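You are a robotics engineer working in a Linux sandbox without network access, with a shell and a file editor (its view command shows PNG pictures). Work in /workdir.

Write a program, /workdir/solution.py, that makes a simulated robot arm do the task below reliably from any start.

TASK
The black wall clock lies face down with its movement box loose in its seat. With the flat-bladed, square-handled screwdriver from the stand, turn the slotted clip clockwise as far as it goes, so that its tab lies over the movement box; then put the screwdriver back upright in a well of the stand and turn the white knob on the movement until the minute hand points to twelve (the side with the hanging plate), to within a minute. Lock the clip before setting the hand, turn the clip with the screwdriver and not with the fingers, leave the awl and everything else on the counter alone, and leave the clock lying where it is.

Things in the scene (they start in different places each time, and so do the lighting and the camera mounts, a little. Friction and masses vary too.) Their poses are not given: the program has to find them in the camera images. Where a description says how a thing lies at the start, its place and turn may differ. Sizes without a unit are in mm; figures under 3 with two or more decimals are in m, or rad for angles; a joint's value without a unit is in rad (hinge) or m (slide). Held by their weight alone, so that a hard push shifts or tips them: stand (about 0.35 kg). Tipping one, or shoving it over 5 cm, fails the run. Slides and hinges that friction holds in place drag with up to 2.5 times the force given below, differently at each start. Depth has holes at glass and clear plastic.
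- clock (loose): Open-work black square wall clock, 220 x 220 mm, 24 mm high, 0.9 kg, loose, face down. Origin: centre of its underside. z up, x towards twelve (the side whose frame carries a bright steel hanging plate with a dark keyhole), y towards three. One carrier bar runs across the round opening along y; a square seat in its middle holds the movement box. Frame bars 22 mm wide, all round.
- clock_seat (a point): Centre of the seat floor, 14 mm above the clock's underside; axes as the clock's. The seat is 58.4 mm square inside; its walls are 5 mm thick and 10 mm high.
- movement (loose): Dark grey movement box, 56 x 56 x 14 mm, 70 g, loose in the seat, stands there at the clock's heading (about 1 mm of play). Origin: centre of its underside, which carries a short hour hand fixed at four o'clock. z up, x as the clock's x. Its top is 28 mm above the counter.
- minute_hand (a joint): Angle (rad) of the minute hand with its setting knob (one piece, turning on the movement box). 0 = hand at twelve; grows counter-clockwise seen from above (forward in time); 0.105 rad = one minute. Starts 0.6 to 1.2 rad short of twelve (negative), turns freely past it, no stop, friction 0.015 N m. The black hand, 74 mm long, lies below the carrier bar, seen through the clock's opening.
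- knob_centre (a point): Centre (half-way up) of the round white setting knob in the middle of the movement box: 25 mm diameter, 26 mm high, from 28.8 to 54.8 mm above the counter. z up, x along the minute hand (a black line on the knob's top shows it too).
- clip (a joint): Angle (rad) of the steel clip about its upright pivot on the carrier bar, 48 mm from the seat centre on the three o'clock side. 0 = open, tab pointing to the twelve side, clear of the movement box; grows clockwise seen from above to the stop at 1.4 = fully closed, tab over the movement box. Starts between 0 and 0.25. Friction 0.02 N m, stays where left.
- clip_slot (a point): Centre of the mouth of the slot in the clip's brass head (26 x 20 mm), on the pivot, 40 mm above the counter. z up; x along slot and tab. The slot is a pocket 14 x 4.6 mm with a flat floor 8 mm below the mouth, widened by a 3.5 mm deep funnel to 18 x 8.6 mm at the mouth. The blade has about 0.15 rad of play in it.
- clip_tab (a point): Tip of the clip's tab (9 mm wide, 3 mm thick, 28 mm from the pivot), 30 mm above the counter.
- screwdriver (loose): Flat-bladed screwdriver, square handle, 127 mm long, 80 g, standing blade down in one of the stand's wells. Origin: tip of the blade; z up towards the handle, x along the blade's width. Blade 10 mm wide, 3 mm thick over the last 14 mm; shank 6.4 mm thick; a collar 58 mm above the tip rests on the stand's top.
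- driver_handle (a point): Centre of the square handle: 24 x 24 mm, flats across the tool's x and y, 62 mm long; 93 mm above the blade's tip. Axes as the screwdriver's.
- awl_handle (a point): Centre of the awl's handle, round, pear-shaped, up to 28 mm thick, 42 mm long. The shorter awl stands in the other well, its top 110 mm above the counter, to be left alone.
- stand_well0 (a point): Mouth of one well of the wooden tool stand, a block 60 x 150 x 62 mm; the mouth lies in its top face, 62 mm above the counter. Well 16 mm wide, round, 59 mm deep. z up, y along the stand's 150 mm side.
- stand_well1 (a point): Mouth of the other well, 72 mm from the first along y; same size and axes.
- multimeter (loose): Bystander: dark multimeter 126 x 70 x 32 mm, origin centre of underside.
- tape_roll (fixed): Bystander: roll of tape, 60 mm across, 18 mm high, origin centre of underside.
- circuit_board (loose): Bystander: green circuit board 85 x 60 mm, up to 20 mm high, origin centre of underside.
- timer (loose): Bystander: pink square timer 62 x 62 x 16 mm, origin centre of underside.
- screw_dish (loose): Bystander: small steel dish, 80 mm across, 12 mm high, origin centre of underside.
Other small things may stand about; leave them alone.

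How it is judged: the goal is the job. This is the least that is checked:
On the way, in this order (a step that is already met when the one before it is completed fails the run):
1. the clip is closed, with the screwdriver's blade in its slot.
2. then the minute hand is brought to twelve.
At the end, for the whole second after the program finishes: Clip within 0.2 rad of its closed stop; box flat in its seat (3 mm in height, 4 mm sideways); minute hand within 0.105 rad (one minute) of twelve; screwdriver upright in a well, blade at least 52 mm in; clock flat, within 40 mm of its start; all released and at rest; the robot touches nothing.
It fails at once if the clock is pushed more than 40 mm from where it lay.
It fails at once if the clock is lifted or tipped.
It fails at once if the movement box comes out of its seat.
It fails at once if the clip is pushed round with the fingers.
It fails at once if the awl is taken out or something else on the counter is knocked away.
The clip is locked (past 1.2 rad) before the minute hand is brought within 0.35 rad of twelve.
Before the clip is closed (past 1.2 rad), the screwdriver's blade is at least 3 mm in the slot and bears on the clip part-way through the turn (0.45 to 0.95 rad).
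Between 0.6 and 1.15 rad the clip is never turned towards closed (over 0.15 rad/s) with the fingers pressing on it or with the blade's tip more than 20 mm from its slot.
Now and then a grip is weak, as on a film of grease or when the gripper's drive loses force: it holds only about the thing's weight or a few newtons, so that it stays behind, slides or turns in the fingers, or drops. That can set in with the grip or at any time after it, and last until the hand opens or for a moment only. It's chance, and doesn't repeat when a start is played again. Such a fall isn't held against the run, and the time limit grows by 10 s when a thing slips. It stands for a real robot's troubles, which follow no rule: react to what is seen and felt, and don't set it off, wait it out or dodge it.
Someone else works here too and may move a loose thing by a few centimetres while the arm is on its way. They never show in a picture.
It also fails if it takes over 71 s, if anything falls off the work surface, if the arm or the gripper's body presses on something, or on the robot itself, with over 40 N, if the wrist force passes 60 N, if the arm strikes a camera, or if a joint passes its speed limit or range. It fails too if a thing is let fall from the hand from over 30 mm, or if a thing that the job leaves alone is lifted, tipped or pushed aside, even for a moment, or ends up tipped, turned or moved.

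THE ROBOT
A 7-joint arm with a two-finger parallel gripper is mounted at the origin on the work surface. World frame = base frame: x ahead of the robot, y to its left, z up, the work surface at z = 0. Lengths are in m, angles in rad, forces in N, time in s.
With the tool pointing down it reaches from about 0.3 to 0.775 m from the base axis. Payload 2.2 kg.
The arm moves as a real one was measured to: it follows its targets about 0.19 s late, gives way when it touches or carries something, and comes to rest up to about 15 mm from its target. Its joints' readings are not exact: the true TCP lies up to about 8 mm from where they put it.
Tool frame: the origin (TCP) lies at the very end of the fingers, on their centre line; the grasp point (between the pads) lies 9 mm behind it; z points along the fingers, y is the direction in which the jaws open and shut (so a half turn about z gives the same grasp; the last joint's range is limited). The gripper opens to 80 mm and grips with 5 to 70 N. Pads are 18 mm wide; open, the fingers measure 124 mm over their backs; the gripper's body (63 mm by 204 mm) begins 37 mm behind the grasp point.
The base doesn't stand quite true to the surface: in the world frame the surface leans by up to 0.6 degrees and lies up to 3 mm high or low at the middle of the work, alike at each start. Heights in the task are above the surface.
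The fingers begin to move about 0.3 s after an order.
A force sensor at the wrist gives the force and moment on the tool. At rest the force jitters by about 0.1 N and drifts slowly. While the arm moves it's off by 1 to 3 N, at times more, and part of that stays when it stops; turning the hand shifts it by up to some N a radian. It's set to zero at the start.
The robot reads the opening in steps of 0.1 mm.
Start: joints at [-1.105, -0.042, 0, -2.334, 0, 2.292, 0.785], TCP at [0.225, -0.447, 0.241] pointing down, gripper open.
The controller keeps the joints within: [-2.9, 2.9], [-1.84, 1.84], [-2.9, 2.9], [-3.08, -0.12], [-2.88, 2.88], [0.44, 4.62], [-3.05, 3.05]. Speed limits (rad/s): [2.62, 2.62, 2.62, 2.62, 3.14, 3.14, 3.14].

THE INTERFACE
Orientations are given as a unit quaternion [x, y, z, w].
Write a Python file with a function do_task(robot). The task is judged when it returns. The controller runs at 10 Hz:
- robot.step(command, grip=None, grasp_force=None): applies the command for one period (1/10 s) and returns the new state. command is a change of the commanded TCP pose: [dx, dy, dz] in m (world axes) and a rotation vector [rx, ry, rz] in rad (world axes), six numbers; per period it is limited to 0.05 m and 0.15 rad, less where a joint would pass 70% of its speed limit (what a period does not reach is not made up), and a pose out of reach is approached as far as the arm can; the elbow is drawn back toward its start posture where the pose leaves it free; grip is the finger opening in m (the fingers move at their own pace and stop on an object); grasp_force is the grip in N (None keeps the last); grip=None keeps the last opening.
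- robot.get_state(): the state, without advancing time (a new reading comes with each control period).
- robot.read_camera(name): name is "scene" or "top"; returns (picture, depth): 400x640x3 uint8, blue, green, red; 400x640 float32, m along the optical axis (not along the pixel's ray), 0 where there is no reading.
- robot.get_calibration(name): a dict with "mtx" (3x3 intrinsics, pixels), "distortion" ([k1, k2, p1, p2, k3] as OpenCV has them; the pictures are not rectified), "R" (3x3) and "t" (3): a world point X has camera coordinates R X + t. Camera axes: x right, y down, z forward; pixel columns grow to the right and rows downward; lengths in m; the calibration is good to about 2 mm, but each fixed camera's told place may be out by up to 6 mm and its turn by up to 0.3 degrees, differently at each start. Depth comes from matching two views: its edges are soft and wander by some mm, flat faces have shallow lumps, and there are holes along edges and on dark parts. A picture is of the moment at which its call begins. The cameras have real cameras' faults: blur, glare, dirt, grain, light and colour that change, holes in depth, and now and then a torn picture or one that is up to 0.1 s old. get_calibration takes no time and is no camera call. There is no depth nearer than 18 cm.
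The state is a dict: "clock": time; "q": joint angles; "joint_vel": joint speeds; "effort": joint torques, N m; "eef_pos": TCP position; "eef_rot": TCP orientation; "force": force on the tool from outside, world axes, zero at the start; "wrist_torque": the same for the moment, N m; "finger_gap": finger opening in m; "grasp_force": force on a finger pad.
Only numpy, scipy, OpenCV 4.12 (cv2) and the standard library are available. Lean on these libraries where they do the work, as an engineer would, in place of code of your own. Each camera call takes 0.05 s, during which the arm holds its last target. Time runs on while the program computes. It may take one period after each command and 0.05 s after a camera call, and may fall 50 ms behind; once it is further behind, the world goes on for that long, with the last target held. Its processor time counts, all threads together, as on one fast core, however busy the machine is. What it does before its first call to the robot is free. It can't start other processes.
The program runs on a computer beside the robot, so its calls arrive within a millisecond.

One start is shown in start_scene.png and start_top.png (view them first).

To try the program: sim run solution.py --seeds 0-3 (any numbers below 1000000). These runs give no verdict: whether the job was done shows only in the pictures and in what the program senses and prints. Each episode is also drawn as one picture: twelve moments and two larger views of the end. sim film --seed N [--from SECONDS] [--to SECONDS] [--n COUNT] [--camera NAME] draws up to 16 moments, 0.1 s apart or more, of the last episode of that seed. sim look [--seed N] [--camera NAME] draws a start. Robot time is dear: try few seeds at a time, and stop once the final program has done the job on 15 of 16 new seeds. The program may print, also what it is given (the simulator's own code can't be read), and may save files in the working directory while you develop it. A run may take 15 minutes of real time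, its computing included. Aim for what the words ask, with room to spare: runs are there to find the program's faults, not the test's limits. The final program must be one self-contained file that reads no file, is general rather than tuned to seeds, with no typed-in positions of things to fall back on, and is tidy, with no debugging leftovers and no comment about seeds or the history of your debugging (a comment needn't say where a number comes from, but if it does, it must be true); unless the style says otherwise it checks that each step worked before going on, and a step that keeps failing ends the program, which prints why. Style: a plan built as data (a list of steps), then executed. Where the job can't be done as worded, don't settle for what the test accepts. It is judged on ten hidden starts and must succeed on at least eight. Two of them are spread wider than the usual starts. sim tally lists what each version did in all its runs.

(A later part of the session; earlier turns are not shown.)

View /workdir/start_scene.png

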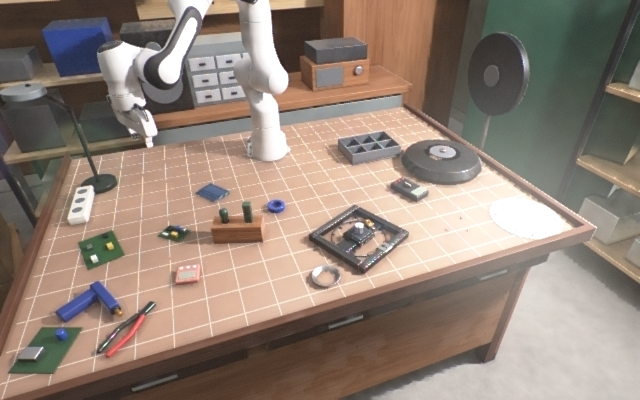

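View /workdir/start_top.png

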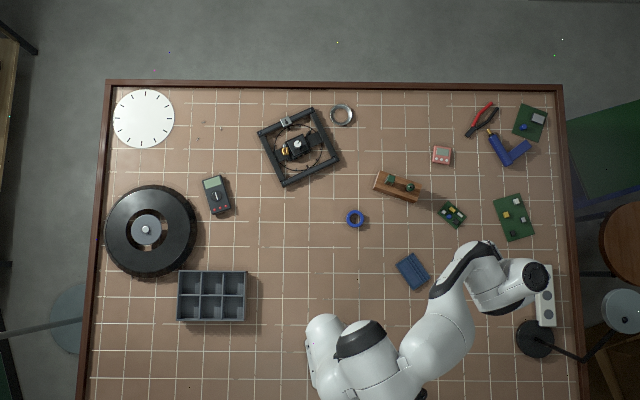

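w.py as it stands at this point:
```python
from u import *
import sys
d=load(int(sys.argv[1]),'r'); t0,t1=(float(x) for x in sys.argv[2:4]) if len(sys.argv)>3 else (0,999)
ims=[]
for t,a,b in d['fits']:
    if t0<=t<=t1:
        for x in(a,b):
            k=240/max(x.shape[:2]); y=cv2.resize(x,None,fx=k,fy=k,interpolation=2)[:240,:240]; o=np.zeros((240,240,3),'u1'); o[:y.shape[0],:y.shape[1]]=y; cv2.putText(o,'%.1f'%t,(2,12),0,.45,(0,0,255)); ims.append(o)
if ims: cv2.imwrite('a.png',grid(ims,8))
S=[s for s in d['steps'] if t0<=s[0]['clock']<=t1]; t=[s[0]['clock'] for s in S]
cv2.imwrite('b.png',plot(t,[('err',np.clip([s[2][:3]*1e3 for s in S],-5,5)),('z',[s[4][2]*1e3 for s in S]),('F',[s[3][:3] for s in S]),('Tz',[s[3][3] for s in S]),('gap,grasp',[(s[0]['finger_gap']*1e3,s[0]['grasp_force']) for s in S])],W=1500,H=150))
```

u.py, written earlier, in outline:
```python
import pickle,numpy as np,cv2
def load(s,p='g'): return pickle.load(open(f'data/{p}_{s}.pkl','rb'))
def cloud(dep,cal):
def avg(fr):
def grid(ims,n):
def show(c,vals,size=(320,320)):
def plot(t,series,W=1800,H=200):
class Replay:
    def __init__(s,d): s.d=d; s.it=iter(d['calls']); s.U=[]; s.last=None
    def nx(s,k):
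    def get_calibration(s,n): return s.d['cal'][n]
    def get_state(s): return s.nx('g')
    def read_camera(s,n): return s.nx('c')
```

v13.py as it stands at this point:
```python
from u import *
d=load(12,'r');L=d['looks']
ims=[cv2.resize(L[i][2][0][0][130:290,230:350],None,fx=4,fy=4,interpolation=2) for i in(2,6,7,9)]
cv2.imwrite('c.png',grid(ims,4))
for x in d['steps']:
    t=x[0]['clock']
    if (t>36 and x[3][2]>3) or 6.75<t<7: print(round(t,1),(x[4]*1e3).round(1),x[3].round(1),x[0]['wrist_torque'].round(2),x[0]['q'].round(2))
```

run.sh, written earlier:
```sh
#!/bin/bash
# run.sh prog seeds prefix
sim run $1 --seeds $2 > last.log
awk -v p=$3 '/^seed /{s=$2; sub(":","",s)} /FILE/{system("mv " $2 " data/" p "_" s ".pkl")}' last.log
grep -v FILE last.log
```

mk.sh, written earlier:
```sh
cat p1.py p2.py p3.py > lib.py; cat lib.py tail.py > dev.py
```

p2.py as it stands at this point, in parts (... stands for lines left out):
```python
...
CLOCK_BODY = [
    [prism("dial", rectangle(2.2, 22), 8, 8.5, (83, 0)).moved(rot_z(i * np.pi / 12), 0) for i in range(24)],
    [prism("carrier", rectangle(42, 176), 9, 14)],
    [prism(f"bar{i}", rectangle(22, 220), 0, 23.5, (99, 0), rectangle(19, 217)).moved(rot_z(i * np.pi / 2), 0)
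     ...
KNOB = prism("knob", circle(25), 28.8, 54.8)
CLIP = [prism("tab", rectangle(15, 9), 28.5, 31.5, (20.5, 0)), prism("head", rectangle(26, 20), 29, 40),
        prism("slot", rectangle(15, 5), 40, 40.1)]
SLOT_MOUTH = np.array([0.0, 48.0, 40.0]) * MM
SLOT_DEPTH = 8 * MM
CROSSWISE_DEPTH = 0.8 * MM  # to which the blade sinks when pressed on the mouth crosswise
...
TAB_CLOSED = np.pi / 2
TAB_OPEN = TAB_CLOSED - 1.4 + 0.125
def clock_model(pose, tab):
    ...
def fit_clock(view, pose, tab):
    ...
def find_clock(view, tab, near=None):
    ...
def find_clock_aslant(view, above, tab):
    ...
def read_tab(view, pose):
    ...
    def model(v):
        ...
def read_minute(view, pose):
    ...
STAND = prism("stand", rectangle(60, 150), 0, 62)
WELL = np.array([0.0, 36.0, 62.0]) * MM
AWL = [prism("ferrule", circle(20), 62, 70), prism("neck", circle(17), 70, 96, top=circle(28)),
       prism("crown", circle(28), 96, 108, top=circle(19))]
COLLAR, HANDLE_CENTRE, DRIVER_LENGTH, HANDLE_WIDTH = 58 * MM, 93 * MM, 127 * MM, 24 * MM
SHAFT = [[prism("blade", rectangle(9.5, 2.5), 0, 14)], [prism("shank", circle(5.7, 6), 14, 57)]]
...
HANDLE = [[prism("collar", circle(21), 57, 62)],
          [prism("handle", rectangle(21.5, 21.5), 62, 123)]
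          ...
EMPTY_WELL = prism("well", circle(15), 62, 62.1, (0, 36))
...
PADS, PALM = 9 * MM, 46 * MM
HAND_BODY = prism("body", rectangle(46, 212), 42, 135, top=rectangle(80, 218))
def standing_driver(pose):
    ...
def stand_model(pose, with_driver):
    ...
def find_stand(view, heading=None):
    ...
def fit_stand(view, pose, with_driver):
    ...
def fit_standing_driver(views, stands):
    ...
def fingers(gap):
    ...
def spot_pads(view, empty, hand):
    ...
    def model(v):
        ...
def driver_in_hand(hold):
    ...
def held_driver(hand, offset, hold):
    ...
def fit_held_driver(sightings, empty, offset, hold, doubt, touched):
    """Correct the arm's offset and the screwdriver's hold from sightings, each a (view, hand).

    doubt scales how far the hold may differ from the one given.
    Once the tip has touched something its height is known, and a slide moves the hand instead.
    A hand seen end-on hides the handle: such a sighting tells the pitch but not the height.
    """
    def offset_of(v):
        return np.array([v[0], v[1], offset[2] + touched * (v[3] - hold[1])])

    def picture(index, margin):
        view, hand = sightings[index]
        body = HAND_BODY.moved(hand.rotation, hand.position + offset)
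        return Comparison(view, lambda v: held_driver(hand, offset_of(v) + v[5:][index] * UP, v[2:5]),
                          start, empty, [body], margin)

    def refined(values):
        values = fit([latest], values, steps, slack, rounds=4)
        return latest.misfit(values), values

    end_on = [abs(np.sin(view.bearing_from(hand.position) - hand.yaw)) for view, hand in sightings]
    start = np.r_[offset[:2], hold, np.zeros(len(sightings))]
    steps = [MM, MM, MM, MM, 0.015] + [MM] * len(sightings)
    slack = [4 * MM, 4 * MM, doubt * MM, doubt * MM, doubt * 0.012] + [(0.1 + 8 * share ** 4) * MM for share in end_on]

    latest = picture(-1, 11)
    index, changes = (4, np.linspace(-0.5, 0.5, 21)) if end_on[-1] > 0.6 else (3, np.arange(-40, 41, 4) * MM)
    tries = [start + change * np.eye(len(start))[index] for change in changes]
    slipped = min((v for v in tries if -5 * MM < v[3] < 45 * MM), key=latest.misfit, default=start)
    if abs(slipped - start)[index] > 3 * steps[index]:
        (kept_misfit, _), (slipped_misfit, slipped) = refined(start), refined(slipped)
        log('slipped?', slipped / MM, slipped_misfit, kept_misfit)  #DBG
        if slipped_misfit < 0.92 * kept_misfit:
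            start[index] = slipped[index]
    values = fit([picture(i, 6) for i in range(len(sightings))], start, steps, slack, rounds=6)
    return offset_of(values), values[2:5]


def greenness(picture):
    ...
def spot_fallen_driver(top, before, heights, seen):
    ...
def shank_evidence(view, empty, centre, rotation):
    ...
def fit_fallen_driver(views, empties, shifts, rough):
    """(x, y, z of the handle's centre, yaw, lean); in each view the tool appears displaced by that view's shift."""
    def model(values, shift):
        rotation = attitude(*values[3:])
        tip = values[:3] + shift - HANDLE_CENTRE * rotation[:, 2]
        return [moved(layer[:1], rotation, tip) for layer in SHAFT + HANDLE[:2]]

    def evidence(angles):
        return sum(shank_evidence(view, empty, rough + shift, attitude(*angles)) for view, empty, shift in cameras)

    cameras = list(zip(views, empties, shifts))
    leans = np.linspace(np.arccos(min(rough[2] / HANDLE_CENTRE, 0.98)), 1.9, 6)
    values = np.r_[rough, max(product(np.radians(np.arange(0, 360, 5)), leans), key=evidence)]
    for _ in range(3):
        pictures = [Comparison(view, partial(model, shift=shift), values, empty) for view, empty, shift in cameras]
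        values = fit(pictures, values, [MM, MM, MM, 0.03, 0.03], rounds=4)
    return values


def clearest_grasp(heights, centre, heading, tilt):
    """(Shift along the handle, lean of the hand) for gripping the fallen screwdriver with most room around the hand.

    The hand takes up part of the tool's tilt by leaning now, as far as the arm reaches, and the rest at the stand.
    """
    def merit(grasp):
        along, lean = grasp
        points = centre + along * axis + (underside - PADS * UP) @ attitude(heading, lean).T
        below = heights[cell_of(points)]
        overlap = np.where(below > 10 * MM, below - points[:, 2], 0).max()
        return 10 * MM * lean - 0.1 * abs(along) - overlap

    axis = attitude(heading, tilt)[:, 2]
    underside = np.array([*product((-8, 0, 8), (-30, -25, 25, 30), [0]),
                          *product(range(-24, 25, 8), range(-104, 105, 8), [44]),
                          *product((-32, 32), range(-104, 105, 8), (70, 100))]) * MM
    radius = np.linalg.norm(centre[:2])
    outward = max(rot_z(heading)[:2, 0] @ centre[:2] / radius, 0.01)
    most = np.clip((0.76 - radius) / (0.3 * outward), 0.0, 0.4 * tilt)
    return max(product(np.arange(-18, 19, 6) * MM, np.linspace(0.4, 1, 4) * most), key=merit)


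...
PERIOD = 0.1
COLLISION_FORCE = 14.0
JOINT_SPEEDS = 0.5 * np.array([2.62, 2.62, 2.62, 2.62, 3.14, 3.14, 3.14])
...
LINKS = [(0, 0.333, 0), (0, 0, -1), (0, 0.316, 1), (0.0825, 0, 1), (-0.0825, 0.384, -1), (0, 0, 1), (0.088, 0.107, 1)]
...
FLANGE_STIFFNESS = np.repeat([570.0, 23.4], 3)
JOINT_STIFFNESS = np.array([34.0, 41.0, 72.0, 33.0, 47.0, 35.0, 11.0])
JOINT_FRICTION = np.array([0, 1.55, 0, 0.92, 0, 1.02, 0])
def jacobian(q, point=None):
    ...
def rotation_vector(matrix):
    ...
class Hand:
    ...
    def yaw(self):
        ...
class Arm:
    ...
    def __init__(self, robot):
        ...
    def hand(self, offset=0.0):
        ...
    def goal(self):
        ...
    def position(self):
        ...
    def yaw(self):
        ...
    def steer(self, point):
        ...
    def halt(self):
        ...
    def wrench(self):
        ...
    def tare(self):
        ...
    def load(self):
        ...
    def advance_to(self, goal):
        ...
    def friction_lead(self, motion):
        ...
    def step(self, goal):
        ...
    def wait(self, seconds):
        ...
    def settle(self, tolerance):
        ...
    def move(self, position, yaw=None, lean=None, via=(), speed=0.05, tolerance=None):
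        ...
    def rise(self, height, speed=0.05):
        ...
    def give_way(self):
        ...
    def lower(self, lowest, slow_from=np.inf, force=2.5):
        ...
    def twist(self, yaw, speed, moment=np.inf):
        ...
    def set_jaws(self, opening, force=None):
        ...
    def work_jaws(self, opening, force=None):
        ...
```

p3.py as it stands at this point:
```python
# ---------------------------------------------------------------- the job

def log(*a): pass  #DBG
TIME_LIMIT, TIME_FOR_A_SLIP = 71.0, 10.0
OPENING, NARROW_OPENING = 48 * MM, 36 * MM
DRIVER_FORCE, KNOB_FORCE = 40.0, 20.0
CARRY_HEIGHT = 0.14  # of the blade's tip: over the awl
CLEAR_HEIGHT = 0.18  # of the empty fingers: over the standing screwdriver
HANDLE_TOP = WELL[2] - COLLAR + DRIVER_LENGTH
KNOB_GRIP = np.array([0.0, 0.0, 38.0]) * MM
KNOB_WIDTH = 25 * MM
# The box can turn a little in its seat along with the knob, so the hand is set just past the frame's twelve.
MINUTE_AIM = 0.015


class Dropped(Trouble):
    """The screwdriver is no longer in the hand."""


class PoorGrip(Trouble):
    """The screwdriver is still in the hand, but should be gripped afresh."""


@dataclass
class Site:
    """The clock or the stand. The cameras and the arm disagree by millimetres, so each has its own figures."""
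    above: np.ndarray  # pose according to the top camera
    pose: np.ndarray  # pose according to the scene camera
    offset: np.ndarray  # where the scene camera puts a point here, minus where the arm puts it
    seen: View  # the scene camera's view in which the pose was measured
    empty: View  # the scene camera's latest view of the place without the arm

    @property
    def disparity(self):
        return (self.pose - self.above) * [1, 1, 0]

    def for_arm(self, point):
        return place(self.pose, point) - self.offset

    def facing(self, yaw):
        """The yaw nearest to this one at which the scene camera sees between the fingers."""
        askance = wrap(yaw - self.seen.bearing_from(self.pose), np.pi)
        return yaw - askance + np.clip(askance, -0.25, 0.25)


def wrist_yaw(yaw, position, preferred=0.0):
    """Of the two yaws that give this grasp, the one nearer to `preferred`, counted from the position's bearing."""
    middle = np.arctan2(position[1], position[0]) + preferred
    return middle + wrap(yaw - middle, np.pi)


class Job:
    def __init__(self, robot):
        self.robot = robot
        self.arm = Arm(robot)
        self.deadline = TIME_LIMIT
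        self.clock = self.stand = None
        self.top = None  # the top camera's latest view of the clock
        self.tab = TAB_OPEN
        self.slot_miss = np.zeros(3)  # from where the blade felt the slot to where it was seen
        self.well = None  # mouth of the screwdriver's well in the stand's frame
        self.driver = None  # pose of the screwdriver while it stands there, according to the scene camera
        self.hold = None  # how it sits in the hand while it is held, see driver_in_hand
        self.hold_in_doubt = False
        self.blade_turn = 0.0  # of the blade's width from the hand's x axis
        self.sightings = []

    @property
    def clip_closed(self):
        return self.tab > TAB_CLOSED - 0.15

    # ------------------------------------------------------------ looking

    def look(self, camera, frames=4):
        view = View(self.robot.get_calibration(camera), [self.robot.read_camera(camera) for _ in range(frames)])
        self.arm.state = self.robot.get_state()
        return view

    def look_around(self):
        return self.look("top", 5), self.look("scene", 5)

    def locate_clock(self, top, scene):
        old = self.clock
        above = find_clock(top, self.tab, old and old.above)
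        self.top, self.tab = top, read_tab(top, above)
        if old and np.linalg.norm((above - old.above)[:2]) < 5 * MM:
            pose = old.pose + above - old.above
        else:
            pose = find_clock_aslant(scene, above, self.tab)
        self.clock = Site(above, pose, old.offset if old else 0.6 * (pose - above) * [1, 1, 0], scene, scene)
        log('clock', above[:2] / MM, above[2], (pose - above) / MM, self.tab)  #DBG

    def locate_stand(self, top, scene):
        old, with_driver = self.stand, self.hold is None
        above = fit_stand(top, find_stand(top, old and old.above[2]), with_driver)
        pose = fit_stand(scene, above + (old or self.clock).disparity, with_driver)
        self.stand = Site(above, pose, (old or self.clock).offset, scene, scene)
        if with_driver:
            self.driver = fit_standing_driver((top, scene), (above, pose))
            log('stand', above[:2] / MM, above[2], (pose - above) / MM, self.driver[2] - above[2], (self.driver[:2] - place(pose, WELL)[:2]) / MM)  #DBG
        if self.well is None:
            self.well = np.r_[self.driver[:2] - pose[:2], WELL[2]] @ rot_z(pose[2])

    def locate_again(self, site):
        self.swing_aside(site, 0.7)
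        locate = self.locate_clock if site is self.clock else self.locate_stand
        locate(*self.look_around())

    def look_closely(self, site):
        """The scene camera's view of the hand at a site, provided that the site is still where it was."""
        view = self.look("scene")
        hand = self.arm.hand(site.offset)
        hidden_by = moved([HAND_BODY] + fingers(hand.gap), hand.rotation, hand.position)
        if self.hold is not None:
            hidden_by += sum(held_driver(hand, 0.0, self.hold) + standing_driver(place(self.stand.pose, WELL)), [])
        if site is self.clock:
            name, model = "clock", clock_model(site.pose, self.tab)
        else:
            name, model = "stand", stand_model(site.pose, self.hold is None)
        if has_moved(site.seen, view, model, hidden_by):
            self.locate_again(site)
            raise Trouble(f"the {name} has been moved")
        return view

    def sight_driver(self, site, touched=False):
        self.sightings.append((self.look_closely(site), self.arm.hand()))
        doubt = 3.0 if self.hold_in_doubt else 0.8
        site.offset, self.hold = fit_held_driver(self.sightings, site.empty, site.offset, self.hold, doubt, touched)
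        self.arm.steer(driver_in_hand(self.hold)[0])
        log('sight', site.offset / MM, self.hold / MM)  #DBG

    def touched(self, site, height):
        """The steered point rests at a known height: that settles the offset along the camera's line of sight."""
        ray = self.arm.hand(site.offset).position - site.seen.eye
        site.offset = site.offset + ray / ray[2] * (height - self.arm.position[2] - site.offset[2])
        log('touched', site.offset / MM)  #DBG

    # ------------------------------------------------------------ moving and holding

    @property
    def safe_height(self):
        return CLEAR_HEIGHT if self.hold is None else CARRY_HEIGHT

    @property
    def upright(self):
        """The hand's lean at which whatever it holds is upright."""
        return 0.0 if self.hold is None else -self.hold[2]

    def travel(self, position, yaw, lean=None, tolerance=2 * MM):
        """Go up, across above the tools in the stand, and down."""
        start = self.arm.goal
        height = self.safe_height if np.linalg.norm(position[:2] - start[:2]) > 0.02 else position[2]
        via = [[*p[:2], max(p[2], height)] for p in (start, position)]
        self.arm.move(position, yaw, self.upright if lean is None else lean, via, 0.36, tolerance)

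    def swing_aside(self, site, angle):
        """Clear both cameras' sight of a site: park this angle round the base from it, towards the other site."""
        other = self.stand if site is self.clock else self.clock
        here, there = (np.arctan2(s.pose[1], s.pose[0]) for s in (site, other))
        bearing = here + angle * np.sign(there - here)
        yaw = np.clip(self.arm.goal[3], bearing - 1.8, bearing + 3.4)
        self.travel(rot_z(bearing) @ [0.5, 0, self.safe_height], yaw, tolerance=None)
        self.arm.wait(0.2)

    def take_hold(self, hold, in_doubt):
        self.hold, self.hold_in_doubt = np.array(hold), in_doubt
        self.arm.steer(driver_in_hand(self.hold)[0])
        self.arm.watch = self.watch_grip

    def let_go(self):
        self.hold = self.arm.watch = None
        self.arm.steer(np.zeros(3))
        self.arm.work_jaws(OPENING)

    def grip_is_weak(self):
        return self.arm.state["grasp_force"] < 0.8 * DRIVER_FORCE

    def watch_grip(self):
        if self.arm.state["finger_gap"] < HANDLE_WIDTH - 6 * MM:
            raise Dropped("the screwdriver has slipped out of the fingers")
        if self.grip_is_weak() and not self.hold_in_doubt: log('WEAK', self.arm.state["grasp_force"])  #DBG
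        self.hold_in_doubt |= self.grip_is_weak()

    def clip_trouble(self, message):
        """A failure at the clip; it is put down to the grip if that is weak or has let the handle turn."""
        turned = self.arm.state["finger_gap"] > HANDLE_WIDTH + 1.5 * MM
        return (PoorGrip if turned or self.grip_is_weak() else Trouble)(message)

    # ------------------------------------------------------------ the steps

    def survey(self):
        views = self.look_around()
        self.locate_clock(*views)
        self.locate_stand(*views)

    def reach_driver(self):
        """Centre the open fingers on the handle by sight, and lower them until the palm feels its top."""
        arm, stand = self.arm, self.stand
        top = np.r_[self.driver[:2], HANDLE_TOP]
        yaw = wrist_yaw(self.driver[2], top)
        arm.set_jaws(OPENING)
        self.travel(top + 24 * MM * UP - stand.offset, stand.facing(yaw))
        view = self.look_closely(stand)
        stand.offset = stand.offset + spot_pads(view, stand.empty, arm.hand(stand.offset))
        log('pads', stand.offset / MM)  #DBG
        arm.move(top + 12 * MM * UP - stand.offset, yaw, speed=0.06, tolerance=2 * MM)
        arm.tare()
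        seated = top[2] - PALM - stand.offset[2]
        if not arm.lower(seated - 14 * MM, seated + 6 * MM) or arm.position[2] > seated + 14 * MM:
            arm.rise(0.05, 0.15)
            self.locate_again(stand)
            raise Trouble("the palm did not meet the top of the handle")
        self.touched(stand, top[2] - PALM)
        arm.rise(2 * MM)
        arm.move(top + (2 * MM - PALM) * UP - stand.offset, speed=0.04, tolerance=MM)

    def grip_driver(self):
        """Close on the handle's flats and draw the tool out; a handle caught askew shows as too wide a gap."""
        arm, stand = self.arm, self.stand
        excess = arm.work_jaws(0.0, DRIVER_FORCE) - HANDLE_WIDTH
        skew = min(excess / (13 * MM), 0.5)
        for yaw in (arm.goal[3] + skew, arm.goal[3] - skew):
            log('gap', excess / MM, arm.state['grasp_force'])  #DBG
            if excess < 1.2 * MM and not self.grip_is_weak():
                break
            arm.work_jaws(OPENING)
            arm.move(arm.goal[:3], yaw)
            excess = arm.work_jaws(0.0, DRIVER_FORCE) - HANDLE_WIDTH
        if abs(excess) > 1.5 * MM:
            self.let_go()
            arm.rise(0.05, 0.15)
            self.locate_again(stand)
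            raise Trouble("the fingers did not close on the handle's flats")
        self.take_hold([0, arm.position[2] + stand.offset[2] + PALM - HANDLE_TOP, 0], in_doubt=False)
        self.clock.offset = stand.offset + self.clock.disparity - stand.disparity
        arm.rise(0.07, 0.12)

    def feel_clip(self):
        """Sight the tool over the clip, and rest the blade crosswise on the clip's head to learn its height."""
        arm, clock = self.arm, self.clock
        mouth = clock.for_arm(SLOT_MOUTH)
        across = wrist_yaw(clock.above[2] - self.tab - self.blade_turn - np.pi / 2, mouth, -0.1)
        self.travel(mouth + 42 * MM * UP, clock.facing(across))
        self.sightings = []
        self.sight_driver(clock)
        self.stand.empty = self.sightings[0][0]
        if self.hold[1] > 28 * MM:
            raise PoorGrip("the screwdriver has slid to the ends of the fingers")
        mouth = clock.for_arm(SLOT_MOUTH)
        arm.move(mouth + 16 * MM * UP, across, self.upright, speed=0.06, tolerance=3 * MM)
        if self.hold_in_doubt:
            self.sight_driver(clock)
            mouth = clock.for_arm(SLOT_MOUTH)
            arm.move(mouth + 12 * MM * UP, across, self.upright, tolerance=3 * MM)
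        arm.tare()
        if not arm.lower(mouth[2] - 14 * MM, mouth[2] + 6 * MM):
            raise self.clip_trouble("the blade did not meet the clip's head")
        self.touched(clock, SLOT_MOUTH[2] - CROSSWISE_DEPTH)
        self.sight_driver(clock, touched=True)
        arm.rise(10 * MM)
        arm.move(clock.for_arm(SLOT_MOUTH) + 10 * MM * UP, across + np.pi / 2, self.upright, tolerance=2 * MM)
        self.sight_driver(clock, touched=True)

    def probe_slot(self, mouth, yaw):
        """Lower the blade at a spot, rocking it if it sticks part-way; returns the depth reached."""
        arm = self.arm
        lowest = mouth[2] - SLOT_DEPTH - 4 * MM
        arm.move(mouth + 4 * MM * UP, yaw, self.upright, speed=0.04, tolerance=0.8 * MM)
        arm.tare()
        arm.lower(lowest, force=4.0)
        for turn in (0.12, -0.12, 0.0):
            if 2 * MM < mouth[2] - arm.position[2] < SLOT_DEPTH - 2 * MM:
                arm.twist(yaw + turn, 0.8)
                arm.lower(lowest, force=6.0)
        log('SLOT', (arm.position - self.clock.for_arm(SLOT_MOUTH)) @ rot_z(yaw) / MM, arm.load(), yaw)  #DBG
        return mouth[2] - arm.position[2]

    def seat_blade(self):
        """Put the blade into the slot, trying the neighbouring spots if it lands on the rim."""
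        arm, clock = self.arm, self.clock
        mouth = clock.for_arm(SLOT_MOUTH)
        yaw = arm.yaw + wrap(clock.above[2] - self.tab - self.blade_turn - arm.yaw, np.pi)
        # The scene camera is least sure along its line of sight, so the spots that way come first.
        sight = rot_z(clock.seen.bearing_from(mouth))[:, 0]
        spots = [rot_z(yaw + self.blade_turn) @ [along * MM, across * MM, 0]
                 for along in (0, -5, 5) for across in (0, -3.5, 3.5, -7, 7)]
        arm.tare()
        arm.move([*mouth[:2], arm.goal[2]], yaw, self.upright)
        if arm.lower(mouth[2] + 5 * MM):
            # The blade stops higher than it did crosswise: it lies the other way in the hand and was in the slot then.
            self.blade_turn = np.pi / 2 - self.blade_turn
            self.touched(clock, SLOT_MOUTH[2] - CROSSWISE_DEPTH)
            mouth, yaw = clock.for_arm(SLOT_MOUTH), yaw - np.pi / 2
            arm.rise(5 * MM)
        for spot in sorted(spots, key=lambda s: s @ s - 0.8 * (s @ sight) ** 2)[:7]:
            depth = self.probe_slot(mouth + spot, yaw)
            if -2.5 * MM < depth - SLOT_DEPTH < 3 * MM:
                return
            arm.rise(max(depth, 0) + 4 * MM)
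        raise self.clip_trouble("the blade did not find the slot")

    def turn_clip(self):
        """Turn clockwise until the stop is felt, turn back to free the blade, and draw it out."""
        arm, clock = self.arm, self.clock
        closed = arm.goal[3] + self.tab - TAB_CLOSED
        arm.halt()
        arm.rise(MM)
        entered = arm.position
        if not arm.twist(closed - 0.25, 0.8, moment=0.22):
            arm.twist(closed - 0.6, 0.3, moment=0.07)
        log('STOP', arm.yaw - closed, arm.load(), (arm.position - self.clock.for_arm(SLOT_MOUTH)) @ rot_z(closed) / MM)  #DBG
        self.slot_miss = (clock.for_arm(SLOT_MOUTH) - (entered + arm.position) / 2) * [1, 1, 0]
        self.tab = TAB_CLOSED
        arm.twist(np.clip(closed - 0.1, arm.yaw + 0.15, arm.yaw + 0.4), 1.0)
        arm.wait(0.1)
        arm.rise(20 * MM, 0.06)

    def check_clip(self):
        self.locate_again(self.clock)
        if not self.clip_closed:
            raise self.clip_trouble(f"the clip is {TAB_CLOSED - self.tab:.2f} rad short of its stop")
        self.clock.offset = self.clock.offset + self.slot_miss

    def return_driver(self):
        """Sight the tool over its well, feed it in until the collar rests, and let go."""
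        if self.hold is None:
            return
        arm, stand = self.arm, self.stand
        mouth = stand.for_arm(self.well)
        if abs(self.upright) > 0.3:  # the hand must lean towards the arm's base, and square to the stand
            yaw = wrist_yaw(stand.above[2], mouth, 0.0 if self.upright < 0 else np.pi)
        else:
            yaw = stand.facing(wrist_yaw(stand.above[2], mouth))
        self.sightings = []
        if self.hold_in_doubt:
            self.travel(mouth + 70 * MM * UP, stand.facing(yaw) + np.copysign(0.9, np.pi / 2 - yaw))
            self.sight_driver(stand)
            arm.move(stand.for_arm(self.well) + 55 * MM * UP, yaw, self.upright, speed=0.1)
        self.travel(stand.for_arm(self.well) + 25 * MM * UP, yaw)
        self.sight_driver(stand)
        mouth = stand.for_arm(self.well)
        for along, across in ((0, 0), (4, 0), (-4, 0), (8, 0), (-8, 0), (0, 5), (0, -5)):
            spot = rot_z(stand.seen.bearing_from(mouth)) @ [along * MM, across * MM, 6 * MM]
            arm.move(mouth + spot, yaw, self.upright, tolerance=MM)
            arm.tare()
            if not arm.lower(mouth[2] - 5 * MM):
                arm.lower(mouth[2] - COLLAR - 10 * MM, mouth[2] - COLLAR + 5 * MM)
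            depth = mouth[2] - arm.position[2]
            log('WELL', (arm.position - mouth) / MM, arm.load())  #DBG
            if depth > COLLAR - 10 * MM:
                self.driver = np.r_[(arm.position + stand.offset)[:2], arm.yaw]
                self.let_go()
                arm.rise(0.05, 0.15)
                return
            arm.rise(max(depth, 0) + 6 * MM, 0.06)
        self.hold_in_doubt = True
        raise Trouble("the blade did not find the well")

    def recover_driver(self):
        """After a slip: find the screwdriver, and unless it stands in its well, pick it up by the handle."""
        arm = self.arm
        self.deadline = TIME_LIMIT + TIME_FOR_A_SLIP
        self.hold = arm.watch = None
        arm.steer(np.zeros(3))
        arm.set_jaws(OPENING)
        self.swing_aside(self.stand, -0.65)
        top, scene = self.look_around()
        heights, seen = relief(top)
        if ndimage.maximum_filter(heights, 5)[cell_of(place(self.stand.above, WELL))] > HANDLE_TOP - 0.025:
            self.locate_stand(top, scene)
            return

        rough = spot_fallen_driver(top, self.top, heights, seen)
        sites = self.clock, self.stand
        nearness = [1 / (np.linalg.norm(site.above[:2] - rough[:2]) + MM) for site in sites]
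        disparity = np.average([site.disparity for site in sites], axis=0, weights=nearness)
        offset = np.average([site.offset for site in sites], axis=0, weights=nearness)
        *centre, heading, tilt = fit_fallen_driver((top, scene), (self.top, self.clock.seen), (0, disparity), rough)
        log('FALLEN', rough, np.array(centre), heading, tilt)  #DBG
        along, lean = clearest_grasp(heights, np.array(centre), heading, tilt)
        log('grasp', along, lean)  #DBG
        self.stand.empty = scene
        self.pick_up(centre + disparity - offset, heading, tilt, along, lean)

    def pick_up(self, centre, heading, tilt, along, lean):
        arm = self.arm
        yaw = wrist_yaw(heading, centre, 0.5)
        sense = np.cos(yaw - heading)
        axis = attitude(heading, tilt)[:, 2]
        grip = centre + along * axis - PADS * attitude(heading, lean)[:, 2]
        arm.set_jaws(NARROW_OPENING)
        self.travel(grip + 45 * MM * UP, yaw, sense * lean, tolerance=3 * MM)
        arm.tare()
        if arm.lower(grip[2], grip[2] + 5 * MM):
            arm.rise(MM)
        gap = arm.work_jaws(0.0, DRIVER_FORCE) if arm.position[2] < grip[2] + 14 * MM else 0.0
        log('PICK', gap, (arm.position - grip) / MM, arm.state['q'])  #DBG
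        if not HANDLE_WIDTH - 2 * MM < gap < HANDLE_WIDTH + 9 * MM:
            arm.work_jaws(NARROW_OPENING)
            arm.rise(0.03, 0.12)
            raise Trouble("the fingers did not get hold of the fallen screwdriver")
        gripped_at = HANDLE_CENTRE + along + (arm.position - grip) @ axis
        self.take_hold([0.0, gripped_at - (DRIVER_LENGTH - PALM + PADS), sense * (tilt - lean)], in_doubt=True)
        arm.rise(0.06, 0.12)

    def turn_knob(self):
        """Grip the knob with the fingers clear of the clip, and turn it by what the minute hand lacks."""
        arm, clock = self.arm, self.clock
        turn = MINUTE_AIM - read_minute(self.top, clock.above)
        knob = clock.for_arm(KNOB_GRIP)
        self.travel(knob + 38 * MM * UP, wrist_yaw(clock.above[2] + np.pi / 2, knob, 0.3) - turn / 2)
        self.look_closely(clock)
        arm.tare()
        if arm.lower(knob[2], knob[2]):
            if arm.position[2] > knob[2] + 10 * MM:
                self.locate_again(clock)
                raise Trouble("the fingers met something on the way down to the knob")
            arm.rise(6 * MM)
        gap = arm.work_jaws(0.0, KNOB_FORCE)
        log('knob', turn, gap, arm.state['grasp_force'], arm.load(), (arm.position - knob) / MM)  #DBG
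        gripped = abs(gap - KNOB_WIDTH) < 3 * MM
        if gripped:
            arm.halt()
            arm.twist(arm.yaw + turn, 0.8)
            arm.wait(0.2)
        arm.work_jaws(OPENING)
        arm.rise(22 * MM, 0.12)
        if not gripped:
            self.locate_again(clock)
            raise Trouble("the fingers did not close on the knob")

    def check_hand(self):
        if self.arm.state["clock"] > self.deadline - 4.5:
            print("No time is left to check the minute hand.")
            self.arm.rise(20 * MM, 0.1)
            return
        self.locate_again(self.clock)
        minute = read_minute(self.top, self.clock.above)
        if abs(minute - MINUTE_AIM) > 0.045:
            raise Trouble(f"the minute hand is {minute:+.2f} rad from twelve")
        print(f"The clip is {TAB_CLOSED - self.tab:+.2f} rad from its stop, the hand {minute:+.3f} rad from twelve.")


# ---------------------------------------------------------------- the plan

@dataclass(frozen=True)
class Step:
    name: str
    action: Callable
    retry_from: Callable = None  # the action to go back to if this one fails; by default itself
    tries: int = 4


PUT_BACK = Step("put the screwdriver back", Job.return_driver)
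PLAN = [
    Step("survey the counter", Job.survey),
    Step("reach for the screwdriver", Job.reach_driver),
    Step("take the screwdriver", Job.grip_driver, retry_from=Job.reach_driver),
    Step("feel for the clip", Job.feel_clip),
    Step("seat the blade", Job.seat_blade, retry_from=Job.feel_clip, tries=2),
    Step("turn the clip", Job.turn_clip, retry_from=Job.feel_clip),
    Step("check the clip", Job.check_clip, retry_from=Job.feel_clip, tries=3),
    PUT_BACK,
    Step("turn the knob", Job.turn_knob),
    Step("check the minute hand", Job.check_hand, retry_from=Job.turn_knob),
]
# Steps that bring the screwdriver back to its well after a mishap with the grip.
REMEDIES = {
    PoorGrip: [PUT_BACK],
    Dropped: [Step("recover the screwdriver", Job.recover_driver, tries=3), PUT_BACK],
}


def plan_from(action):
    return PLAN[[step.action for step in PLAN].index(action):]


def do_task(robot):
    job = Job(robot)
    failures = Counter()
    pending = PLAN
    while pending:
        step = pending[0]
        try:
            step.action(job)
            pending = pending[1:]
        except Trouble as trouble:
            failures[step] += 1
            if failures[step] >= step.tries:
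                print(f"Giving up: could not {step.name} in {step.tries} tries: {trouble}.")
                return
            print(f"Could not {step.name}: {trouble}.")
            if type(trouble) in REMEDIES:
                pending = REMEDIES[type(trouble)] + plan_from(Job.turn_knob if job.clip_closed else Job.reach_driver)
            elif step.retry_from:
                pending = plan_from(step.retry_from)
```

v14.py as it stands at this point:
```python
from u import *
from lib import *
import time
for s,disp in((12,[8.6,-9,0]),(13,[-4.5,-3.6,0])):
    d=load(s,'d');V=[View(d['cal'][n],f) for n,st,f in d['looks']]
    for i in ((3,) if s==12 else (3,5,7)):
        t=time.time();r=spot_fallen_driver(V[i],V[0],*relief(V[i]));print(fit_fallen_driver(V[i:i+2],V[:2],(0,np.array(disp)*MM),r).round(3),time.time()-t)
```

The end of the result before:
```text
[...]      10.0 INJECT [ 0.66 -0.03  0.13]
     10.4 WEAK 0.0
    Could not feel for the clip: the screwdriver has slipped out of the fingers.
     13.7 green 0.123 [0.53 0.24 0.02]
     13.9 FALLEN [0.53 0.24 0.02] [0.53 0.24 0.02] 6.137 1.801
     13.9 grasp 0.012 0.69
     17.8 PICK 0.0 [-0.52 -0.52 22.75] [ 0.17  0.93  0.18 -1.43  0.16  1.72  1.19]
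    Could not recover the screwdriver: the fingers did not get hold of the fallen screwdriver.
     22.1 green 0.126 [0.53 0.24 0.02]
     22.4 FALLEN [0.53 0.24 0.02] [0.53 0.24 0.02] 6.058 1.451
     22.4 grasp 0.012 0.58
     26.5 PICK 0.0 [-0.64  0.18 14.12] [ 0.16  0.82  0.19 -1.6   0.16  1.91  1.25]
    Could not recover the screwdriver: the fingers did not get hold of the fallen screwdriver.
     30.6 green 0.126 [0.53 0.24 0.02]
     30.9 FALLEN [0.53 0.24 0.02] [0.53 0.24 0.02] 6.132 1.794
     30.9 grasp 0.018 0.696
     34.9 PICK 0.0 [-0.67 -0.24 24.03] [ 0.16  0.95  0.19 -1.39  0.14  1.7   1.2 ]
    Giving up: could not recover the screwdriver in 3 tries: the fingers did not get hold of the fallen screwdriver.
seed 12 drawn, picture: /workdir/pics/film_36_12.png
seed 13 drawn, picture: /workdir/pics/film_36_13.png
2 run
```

```bash
cd /workdir; python3 w.py 12 13.9 27; cat > v13.py <<'E'
from u import *
d=load(12,'r');L=d['looks']
ims=[cv2.resize(L[i][2][0][0][130:290,230:350],None,fx=4,fy=4,interpolation=2) for i in(5,6,7,9)]
cv2.imwrite('c.png',np.vstack([grid(ims,4),cv2.imread('a.png')]))
E
python3 v13.py
```

View /workdir/c.png

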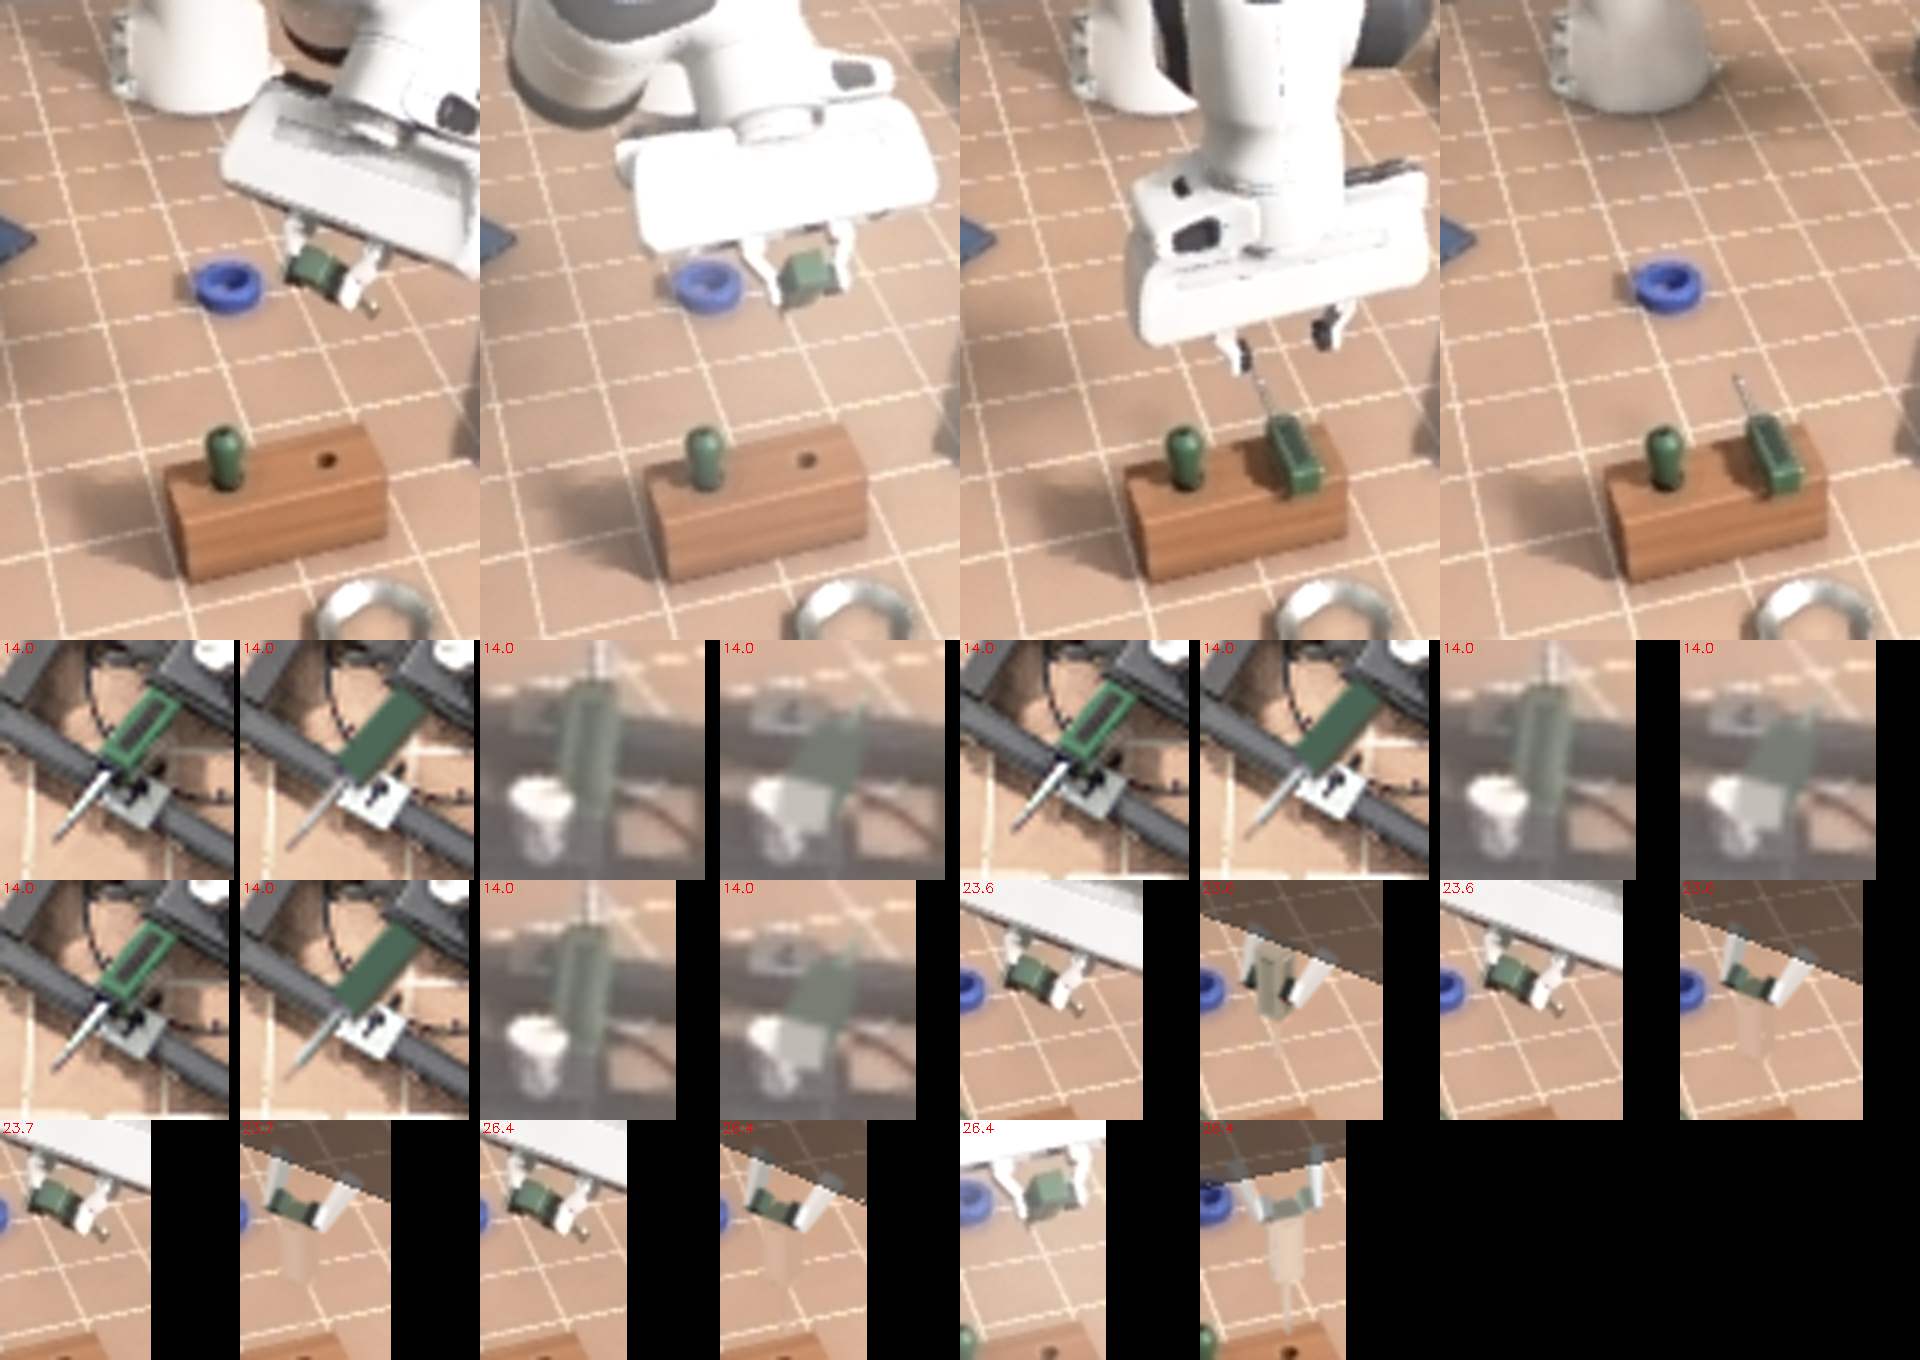

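```bash
cd /workdir; cp data/r_12.pkl data/d_112.pkl; python3 - <<'E'
s=open('p2.py').read()
s=s.replace("0.98)), 1.9, 6)","0.98)), 2.2, 9)")
a=s.index("    def merit(");b=s.index("    radius = np.linalg.norm(centre")
s=s[:a]+'''    def overlap(part, ground, along, lean):
        points = centre + along * attitude(heading, tilt)[:, 2] + (part - PADS * UP) @ attitude(heading, lean).T
        below = ground[cell_of(points)]
        return np.where(below > 10 * MM, below - points[:, 2], 0).max(initial=0)

    def merit(grasp):
        along, lean = grasp
        return 10 * MM * lean - 0.1 * abs(along) - overlap(tips, heights, *grasp) / 2 - overlap(body, peaks, *grasp)

    tips = np.array([*product((-8, 0, 8), (-30, -25, 25, 30), [0])]) * MM
    body = np.array([*product(range(-24, 25, 8), range(-104, 105, 8), [44]),
                     *product((-32, 32), range(-104, 105, 8), (70, 100))]) * MM
    peaks = ndimage.maximum_filter(heights, 3) + 4 * MM
'''+s[b:]
s=s.replace('''    latest = picture(-1, 11)
    index, changes = (4, np.linspace(-0.5, 0.5, 21)) if end_on[-1] > 0.6 else (3, np.arange(-40, 41, 4) * MM)
''','''    # A large slip is beyond the reach of the fit, so the latest sighting is searched for one first.
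    if end_on[-1] < 0.6:
        latest, index, changes = picture(-1, 11), 3, np.arange(-40, 41, 4) * MM
    elif abs(hold[2]) < 0.3:
        latest, index, changes = picture(-1, 11), 4, np.linspace(-0.5, 0.5, 21)
    else:
        latest, index, changes = picture(-1, 22), 4, np.linspace(-1.0, 1.0, 41)
''')
open('p2.py','w').write(s)
s=open('p3.py').read()
s=s.replace("skew = min(excess / (13 * MM), 0.5)","skew = np.clip(excess / (13 * MM), 0.0, 0.5)").replace("if excess < 1.2 * MM and not self.grip_is_weak():","if excess < -1.5 * MM or (excess < 1.2 * MM and not self.grip_is_weak()):")
s=s.replace('''            self.travel(mouth + 70 * MM * UP, stand.facing(yaw) + np.copysign(0.9, np.pi / 2 - yaw))
            self.sight_driver(stand)
''','''            self.travel(mouth + 70 * MM * UP, stand.facing(yaw, 0.0) + np.copysign(0.9, np.pi / 2 - yaw))
            self.sight_driver(stand)
            if abs(self.upright) > 1.6:
                raise Trouble("it lies too crooked in the hand to be stood up")
''').replace("def facing(self, yaw):","def facing(self, yaw, within=0.25):").replace("-0.25, 0.25)","-within, within)")
s=s.replace('''            if not arm.lower(mouth[2] - 5 * MM):
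                arm.lower(mouth[2] - COLLAR - 10 * MM, mouth[2] - COLLAR + 5 * MM)
''','''            rests = arm.lower(mouth[2] - 5 * MM) or arm.lower(mouth[2] - COLLAR - 0.02, mouth[2] - COLLAR + 6 * MM)
''').replace("            if depth > COLLAR - 10 * MM:","            # A weak grip lets the fingers slide down the handle rather than pass on the collar's support.\n            if depth > COLLAR - 10 * MM and (rests or self.grip_is_weak()):")
open('p3.py','w').write(s)
E
sh mk.sh; sed -i 's/for s,disp in(/for s,disp in((112,[8.6,-9,0]),/; s/if s==12/if s!=13/' v14.py; python3 v14.py
(cat dev.py inj.py; echo "TRIG=lambda A,t: A.position[2]>.085") > dev2.py; ./run.sh dev2.py 14-15 r | grep -v slipped?
```

```text
[0.569 0.28  0.02  5.823 2.084] 0.4317970275878906
[0.497 0.319 0.009 5.409 1.559] 0.4333033561706543
[0.536 0.243 0.012 6.199 1.686] 0.4300804138183594
[0.533 0.244 0.018 6.177 1.527] 0.41715288162231445
[0.53  0.242 0.021 6.179 1.518] 0.446840763092041
seed 14: ran (34.23 s, 2.02 s of it while the program computed)
  peaks (forces smoothed over 0.04 s; joint_speed as a share of its limit): {'wrist_N': 10.83, 'joint_speed': 0.44}
  printed:
      1.1 clock [512.02  28.3 ] 1.912 [ 1.43 -3.09  2.02] 0.224
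      1.4 stand [ 628.11 -221.45] 2.832 [ 5.02 -2.37 25.32] 0.026 [1.33 0.34]
      4.1 pads [ 2.03 10.06  0.  ]
      6.9 touched [4.75 9.96 2.26]
      8.5 gap -0.24 39.961
      9.7 INJECT [ 0.62 -0.27  0.09]
     10.1 WEAK 0.0
    Could not feel for the clip: the screwdriver has slipped out of the fingers.
     13.1 green 0.158 [ 0.56 -0.11  0.02]
     13.5 FALLEN [ 0.56 -0.11  0.01] [ 0.56 -0.11  0.01] 2.716 2.121
     13.5 grasp -0.012 0.509
     17.0 PICK 0.0 [ 2.53 -0.93 25.37] [ 0.09  0.65 -0.29 -2.33 -0.06  3.47  1.17]
    Could not recover the screwdriver: the fingers did not get hold of the fallen screwdriver.
     20.6 green 0.165 [ 0.56 -0.11  0.02]
     21.0 FALLEN [ 0.57 -0.11  0.01] [ 0.56 -0.11  0.01] 2.516 2.113
     21.0 grasp 0.0 0.338
     24.4 PICK 0.0 [ 2.58  0.5  29.7 ] [ 0.05  0.59 -0.28 -2.28 -0.31  3.17  1.58]
    Could not recover the screwdriver: the fingers did not get hold of the fallen screwdriver.
     28.0 green 0.158 [ 0.57 -0.11  0.02]
     28.3 FALLEN [ 0.57 -0.11  0.01] [ 0.57 -0.11  0.01] 2.675 2.127
     28.3 grasp -0.018 0.511
     32.0 PICK 0.0 [ 2.17  0.58 18.32] [ 0.17  0.69 -0.4  -2.28 -0.21  3.42  1.39]
    Giving up: could not recover the screwdriver in 3 tries: the fingers did not get hold of the fallen screwdriver.
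seed 15: stopped at 71.00 s: out of time (71.0 s, 2.04 s of it while the program computed)
  peaks (forces smoothed over 0.04 s; joint_speed as a share of its limit): {'wrist_N': 5.2, 'joint_speed': 0.59}
  printed:
      1.1 clock [654.41 140.56] 1.905 [ 4.93 -4.64  3.88] 0.279
      1.4 stand [ 632.67 -170.9 ] 3.379 [ 8.84 -4.02 26.48] 0.348 [-0.38  0.26]
      4.2 pads [4.64 7.55 0.  ]
      6.8 touched [7.13 7.25 2.16]
      8.4 gap -0.24 39.82
      9.6 INJECT [ 0.64 -0.22  0.09]
     10.0 WEAK 0.0
    Could not feel for the clip: the screwdriver has slipped out of the fingers.
     13.3 green 0.142 [ 0.66 -0.01  0.02]
     13.7 FALLEN [ 0.65 -0.01  0.03] [ 0.65 -0.01  0.03] 1.388 2.083
     13.7 grasp -0.012 0.833
     18.3 PICK 0.024 [0.48 0.3  1.02] [ 0.34  0.96 -0.26 -1.5  -0.64  2.03 -0.03]
     23.5 sight [8.47 5.76 2.16] [   1.76  -10.53 1250.47]
     25.4 sight [6.46 5.61 2.16] [   0.66  -12.26 1222.82]
     26.6 WELL [1.07 0.13 6.53] [-0.74  0.2   2.97  0.07]
     30.0 WELL [  5.47  -0.38 -50.64] [-0.45 -0.43  3.56 -0.05]
     34.7 pads [6.46 7.22 2.16]
     37.0 touched [5.9  7.28 1.67]
     38.5 gap -0.24 39.988
     42.0 sight [1.8  4.8  1.67] [-1.09  0.23  0.3 ]
     43.9 touched [-0.46  5.93 -0.09]
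     44.2 sight [-1.92  5.81 -0.94] [-2.93 -0.62  1.64]
     46.8 sight [-3.32  6.15 -2.22] [-3.95 -1.9  -7.86]
     49.2 SLOT [ 0.37  0.54 -8.08] [-2.4  -0.15  4.21 -0.01] 1.626
     52.3 STOP -0.467 [-0.42 -1.06 -0.76  0.06] [-0.97  0.67 -6.96]
     55.9 clock [654.48 140.85] 1.901 [ 4.93 -4.64  3.88] 1.567
     58.0 sight [6.21 7.2  1.67] [ -4.44  -2.11 -11.33]
     62.0 WELL [  0.86  -0.48 -54.7 ] [-0.84  0.54  3.99  0.01]
     67.9 knob 0.675 0.025 19.998 [-0.03  0.28  0.04  0.  ] [ 1.    0.33 -1.23]
seed 14 drawn, picture: /workdir/pics/film_38_14.png
seed 15 drawn, picture: /workdir/pics/film_38_15.png
2 run
```

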